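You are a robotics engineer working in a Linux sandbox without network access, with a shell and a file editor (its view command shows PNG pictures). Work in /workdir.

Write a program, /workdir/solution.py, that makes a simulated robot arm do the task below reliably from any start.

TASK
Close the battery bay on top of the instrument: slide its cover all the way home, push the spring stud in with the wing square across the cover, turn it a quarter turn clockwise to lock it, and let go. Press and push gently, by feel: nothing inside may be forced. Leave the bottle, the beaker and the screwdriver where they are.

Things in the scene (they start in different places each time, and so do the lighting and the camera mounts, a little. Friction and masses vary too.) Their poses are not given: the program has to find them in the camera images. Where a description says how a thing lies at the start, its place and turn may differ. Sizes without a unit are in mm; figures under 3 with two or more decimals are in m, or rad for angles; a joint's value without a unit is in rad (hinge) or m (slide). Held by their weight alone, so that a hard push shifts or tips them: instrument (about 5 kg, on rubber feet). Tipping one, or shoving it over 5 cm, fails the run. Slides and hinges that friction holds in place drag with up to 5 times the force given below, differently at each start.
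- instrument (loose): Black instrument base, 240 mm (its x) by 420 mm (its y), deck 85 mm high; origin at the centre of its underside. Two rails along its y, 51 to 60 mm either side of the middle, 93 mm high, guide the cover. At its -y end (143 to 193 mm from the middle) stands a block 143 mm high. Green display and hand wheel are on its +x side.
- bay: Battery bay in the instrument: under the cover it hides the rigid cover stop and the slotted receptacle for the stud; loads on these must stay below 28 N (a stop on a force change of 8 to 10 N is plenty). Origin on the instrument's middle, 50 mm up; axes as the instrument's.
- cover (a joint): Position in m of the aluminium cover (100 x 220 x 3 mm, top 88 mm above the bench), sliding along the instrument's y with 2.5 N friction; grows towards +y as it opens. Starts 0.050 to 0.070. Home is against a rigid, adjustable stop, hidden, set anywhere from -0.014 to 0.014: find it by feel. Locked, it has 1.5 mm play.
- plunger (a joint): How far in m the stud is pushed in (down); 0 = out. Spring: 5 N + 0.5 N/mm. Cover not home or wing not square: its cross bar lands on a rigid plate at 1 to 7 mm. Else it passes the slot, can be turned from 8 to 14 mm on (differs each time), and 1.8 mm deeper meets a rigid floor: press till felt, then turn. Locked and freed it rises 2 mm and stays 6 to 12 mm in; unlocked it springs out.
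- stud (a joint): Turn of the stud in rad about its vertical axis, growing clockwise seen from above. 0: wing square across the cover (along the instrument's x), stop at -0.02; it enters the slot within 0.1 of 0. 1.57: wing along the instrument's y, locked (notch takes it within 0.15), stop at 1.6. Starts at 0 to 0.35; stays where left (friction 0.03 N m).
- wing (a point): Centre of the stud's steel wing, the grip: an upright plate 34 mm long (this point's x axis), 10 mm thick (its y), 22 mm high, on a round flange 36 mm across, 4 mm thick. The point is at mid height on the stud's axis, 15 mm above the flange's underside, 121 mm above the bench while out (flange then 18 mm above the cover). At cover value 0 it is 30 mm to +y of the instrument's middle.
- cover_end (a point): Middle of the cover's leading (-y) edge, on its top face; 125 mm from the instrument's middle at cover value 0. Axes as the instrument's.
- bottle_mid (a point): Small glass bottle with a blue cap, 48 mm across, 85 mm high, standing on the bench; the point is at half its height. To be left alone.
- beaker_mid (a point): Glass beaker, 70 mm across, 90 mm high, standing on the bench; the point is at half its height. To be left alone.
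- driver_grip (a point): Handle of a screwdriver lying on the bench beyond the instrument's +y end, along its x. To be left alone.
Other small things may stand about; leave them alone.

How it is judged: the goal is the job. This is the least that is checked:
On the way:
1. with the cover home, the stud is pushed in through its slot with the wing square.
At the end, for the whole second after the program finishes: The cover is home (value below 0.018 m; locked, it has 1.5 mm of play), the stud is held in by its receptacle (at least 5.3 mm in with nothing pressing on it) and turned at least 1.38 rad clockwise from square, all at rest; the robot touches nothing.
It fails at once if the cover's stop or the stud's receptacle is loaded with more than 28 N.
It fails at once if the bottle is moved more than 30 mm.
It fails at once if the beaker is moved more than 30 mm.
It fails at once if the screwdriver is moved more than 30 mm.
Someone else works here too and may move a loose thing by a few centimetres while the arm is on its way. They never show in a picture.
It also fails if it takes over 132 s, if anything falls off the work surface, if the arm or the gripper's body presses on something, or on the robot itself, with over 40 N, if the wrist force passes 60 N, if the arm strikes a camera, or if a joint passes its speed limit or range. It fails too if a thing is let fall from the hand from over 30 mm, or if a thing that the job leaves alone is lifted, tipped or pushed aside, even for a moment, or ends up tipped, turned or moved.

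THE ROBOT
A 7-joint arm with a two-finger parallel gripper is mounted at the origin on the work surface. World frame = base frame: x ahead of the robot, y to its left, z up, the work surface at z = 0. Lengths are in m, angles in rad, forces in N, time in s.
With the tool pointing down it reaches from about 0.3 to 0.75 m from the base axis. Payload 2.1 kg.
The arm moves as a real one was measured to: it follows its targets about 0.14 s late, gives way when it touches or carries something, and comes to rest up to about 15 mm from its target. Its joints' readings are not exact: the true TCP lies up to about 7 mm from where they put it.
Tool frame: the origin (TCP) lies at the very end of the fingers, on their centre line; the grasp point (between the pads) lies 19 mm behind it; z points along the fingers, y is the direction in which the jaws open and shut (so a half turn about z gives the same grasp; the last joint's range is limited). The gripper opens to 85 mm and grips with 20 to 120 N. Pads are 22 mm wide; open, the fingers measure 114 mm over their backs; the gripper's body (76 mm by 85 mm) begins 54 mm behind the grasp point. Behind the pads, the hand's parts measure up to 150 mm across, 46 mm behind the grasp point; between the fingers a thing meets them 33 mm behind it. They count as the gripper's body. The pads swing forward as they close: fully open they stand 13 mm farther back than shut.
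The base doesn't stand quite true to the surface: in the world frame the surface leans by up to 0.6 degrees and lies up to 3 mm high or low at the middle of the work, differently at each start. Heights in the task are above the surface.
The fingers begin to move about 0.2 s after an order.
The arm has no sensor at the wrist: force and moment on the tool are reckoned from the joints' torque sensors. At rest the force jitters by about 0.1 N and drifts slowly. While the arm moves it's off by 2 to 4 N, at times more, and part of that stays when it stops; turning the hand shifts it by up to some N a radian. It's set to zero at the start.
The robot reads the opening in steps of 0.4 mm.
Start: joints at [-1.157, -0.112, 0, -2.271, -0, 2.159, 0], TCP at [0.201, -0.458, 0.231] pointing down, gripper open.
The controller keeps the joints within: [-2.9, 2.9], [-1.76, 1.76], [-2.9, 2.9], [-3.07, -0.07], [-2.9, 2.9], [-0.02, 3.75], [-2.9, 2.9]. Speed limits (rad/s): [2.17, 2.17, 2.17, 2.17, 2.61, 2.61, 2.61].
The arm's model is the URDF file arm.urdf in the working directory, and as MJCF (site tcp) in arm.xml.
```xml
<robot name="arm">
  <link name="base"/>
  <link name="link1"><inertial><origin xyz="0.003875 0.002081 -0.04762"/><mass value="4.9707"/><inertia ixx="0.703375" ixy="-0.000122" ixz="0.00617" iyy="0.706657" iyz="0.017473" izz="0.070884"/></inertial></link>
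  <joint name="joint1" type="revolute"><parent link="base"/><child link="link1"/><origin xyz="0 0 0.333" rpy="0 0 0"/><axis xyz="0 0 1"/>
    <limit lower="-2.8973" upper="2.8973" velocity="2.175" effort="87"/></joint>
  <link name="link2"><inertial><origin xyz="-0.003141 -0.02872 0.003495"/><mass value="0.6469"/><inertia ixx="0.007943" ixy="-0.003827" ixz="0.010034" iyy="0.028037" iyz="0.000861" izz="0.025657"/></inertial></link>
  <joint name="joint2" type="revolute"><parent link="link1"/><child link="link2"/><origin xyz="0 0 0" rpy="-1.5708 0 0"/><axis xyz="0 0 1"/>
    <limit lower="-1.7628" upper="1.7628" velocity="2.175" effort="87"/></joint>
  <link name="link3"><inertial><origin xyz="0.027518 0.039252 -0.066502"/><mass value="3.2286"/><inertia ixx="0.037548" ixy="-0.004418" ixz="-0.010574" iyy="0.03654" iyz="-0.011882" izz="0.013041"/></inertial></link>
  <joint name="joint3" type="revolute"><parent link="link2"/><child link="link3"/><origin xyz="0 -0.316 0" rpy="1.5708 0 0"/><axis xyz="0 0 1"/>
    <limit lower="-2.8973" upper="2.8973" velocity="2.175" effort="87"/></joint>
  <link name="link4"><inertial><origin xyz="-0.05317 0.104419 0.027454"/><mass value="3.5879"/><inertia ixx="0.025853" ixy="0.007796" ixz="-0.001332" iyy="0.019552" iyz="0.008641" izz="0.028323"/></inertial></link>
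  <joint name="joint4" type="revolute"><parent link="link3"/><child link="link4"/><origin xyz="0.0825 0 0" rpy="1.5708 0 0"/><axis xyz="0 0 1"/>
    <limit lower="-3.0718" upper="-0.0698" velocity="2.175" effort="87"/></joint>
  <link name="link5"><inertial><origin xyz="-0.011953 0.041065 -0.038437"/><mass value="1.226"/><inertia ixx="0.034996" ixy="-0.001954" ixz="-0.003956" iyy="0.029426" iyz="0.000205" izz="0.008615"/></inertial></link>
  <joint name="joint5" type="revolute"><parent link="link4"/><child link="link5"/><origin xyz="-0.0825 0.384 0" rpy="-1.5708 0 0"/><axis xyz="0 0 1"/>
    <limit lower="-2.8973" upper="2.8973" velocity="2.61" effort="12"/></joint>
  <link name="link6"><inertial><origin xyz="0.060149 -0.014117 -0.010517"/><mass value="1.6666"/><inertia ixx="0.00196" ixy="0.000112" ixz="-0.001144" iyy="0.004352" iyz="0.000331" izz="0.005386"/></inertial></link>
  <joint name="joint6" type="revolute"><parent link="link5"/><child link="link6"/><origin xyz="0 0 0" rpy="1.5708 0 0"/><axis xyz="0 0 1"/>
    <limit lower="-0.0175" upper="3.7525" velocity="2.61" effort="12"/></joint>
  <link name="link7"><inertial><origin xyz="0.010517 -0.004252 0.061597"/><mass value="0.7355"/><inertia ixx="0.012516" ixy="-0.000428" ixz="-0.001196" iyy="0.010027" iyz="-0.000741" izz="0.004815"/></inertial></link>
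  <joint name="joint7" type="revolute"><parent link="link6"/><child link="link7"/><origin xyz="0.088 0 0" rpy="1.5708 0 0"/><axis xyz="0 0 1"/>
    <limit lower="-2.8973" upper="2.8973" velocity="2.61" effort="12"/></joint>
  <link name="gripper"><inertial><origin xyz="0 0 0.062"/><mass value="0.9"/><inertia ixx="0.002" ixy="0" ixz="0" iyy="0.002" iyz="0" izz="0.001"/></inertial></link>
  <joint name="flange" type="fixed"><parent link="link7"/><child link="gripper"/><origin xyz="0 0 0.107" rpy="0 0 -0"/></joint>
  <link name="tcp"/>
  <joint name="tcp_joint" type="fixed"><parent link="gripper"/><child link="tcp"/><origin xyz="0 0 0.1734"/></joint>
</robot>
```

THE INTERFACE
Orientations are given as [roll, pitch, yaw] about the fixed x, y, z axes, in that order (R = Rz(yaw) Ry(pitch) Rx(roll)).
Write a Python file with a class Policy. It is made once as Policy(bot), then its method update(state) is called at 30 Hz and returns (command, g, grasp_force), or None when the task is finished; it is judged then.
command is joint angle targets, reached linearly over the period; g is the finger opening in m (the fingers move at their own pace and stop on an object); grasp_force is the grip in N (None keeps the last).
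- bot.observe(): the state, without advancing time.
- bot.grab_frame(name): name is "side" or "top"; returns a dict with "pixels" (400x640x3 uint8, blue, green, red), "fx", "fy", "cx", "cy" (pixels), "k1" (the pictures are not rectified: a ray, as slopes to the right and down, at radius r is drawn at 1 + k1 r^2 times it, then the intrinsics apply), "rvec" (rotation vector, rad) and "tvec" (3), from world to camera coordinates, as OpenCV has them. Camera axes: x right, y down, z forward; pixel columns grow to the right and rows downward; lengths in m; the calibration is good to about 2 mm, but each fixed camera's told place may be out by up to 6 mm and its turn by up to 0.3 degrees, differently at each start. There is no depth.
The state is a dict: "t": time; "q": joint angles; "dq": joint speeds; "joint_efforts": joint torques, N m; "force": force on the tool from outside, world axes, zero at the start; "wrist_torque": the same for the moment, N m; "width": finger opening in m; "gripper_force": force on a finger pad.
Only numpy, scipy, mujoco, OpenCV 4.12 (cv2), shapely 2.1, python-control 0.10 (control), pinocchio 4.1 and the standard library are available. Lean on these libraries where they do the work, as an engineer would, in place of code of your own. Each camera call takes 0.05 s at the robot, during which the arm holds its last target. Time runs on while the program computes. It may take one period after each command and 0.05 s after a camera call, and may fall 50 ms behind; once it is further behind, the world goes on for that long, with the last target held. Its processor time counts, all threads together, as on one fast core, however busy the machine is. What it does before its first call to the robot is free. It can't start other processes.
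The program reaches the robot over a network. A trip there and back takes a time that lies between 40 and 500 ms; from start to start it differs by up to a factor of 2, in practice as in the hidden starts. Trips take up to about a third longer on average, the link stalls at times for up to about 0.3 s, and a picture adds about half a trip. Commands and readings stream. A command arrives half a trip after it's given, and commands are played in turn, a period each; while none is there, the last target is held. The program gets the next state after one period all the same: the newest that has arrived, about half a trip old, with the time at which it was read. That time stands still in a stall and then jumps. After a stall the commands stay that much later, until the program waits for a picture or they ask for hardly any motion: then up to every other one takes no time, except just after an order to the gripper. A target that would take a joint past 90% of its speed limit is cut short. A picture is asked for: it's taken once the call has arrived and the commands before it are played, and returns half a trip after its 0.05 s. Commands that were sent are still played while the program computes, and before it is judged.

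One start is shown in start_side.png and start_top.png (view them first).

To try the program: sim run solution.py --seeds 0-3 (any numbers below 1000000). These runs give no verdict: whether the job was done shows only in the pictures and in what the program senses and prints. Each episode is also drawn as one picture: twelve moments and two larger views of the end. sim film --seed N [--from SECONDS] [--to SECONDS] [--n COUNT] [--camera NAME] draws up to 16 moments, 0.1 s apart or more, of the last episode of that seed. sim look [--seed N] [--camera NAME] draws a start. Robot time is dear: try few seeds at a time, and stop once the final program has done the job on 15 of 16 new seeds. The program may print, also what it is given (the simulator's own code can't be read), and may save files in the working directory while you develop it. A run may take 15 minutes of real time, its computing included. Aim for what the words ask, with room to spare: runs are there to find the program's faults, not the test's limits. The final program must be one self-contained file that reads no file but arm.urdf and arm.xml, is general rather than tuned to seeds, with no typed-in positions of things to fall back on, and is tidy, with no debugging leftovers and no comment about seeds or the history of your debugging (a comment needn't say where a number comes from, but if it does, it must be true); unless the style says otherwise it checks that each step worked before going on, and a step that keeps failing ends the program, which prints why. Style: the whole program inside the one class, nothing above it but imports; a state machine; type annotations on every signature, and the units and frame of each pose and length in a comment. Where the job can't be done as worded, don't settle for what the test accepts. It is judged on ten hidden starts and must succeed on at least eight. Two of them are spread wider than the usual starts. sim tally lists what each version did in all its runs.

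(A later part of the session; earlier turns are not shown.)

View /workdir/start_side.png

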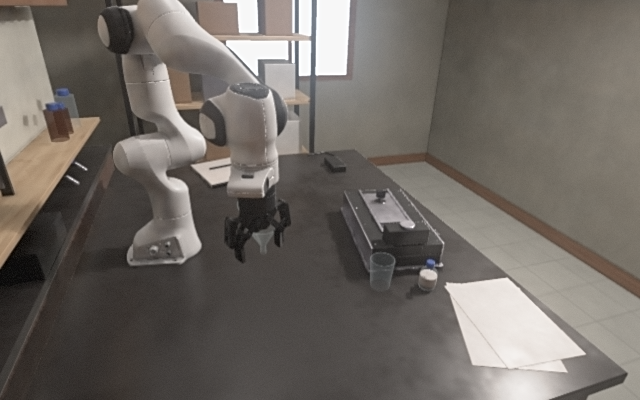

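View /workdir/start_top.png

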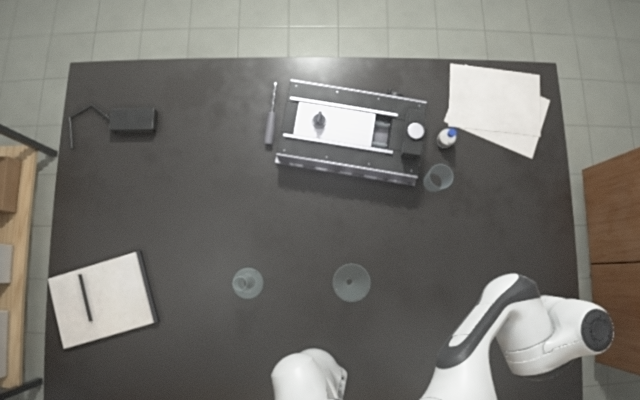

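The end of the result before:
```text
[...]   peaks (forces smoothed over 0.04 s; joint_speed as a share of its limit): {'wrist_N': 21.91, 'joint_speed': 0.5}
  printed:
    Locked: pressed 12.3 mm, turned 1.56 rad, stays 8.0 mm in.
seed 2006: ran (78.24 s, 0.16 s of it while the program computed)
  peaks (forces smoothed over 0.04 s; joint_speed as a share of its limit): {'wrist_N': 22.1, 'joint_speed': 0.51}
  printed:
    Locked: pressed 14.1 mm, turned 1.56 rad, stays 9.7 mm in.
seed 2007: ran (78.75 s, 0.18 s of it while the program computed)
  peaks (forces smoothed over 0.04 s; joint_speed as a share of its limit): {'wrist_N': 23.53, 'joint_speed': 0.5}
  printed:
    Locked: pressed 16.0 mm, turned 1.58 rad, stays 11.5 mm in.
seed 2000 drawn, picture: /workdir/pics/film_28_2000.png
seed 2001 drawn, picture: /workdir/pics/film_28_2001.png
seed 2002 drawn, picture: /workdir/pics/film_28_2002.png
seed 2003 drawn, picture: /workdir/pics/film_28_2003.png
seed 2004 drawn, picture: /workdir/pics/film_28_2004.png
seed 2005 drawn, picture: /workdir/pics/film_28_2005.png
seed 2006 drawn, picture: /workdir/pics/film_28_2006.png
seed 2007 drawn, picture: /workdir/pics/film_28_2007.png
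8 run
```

```bash
cd /workdir; sim run solution.py --seeds 2008-2015 | grep -v -e drawn -e printed; sim tally solution.py; python -c "
import cv2,glob,numpy as np
I=[cv2.resize(cv2.imread(glob.glob(f'pics/film_*_{s}.png')[0])[830:1050,790:1070],None,fx=1.75,fy=1.75,interpolation=2) for s in range(2000,2016)]
I=[(255*(i/255.)**.7).astype(np.uint8) for i in I]
cv2.imwrite('/tmp/b.png',np.vstack([np.hstack(I[i:i+4]) for i in range(0,16,4)]))"
```

View /tmp/b.png

```text
seed 2008: ran (77.62 s, 0.18 s of it while the program computed)
  peaks (forces smoothed over 0.04 s; joint_speed as a share of its limit): {'wrist_N': 17.64, 'joint_speed': 0.51}
    Locked: pressed 10.5 mm, turned 1.56 rad, stays 6.0 mm in.
seed 2009: ran (72.53 s, 0.13 s of it while the program computed)
  peaks (forces smoothed over 0.04 s; joint_speed as a share of its limit): {'wrist_N': 20.68, 'joint_speed': 0.51}
    Locked: pressed 14.7 mm, turned 1.55 rad, stays 10.2 mm in.
seed 2010: ran (70.44 s, 0.14 s of it while the program computed)
  peaks (forces smoothed over 0.04 s; joint_speed as a share of its limit): {'wrist_N': 20.45, 'joint_speed': 0.51}
    Locked: pressed 11.1 mm, turned 1.55 rad, stays 6.8 mm in.
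seed 2011: ran (73.42 s, 0.15 s of it while the program computed)
  peaks (forces smoothed over 0.04 s; joint_speed as a share of its limit): {'wrist_N': 21.25, 'joint_speed': 0.51}
    Locked: pressed 10.8 mm, turned 1.55 rad, stays 6.5 mm in.
seed 2012: ran (73.15 s, 0.14 s of it while the program computed)
  peaks (forces smoothed over 0.04 s; joint_speed as a share of its limit): {'wrist_N': 22.7, 'joint_speed': 0.5}
    Locked: pressed 13.8 mm, turned 1.57 rad, stays 9.3 mm in.
seed 2013: ran (73.66 s, 0.12 s of it while the program computed)
  peaks (forces smoothed over 0.04 s; joint_speed as a share of its limit): {'wrist_N': 19.72, 'joint_speed': 0.5}
    Locked: pressed 10.8 mm, turned 1.56 rad, stays 6.4 mm in.
seed 2014: ran (75.73 s, 0.15 s of it while the program computed)
  peaks (forces smoothed over 0.04 s; joint_speed as a share of its limit): {'wrist_N': 20.76, 'joint_speed': 0.51}
    Locked: pressed 11.9 mm, turned 1.55 rad, stays 7.4 mm in.
seed 2015: ran (73.28 s, 0.16 s of it while the program computed)
  peaks (forces smoothed over 0.04 s; joint_speed as a share of its limit): {'wrist_N': 20.51, 'joint_speed': 0.51}
    Locked: pressed 11.3 mm, turned 1.57 rad, stays 6.9 mm in.
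8 run
version 1, dev/grab.py: 4 runs, on seeds 0-3; peak wrist force 0 N, highest fall 0 mm, largest shift of a thing to be left alone 0 mm
version 2, dev/sysid.py: 2 runs, on seeds 1-2; peak wrist force 31 N, highest fall 0 mm, largest shift of a thing to be left alone 0 mm
version 3, dev/trace.py: 2 runs, on seeds 2-3; peak wrist force 24 N, highest fall 0 mm, largest shift of a thing to be left alone 0 mm
version 4, dev/trace.py: 10 runs, on seeds 4-9,505,514,532,537; peak wrist force 25 N, highest fall 0 mm, largest shift of a thing to be left alone 0 mm
version 5, dev/fault.py: 2 runs, on seeds 10,12; peak wrist force 27 N, highest fall 0 mm, largest shift of a thing to be left alone 0 mm
version 6, solution.py as it stands: 16 runs, on seeds 2000-2015; peak wrist force 24 N, highest fall 0 mm, largest shift of a thing to be left alone 0 mm
```

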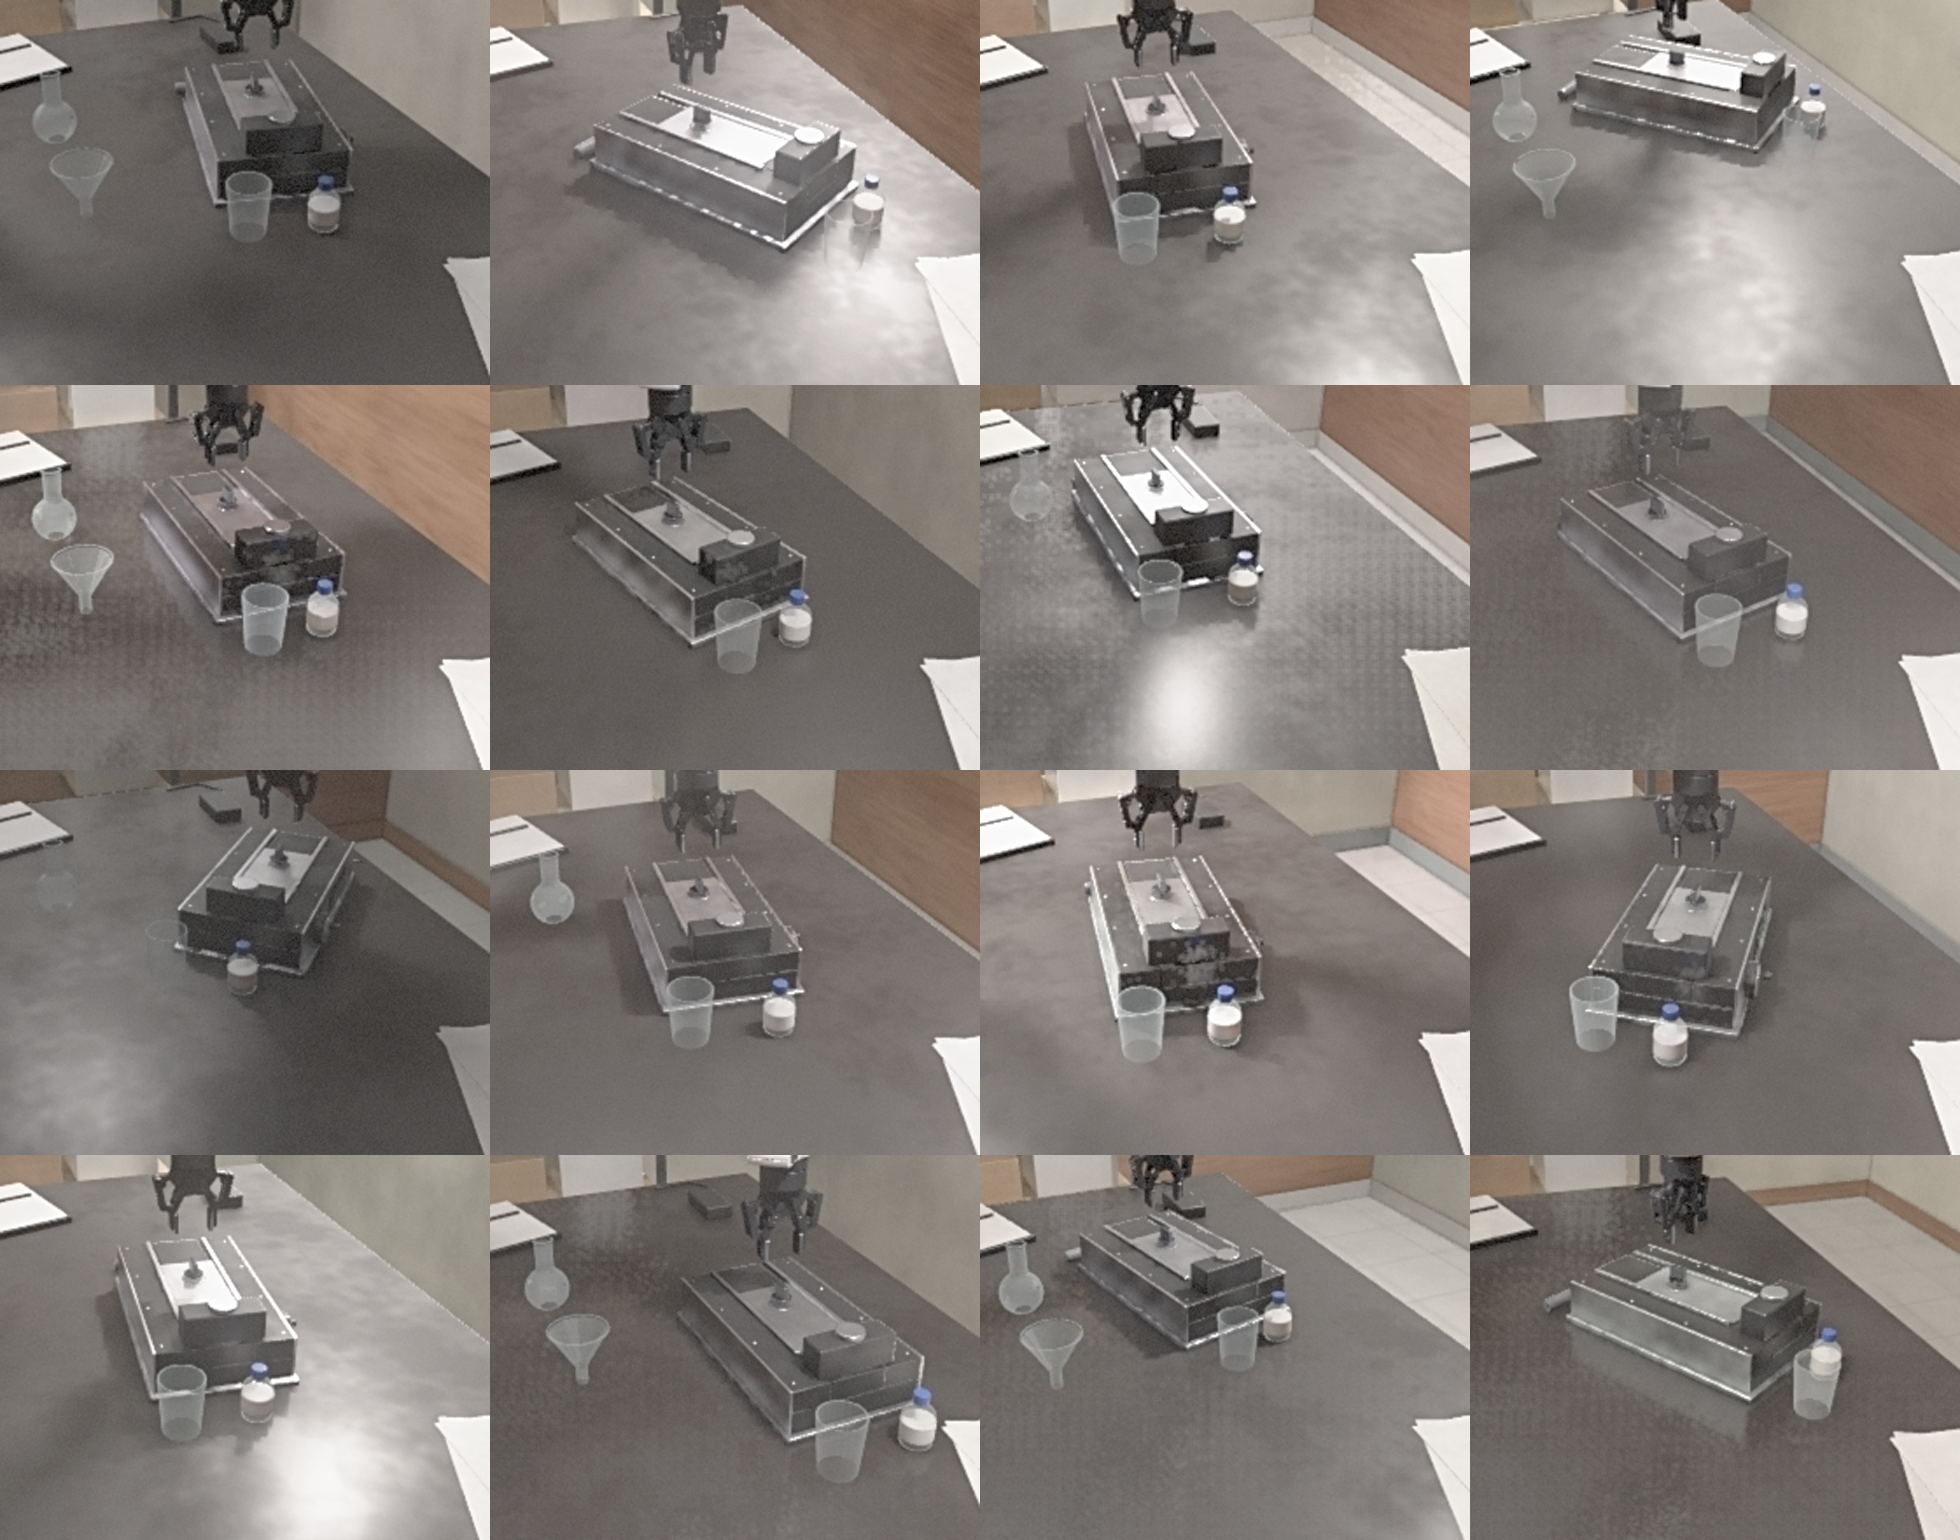

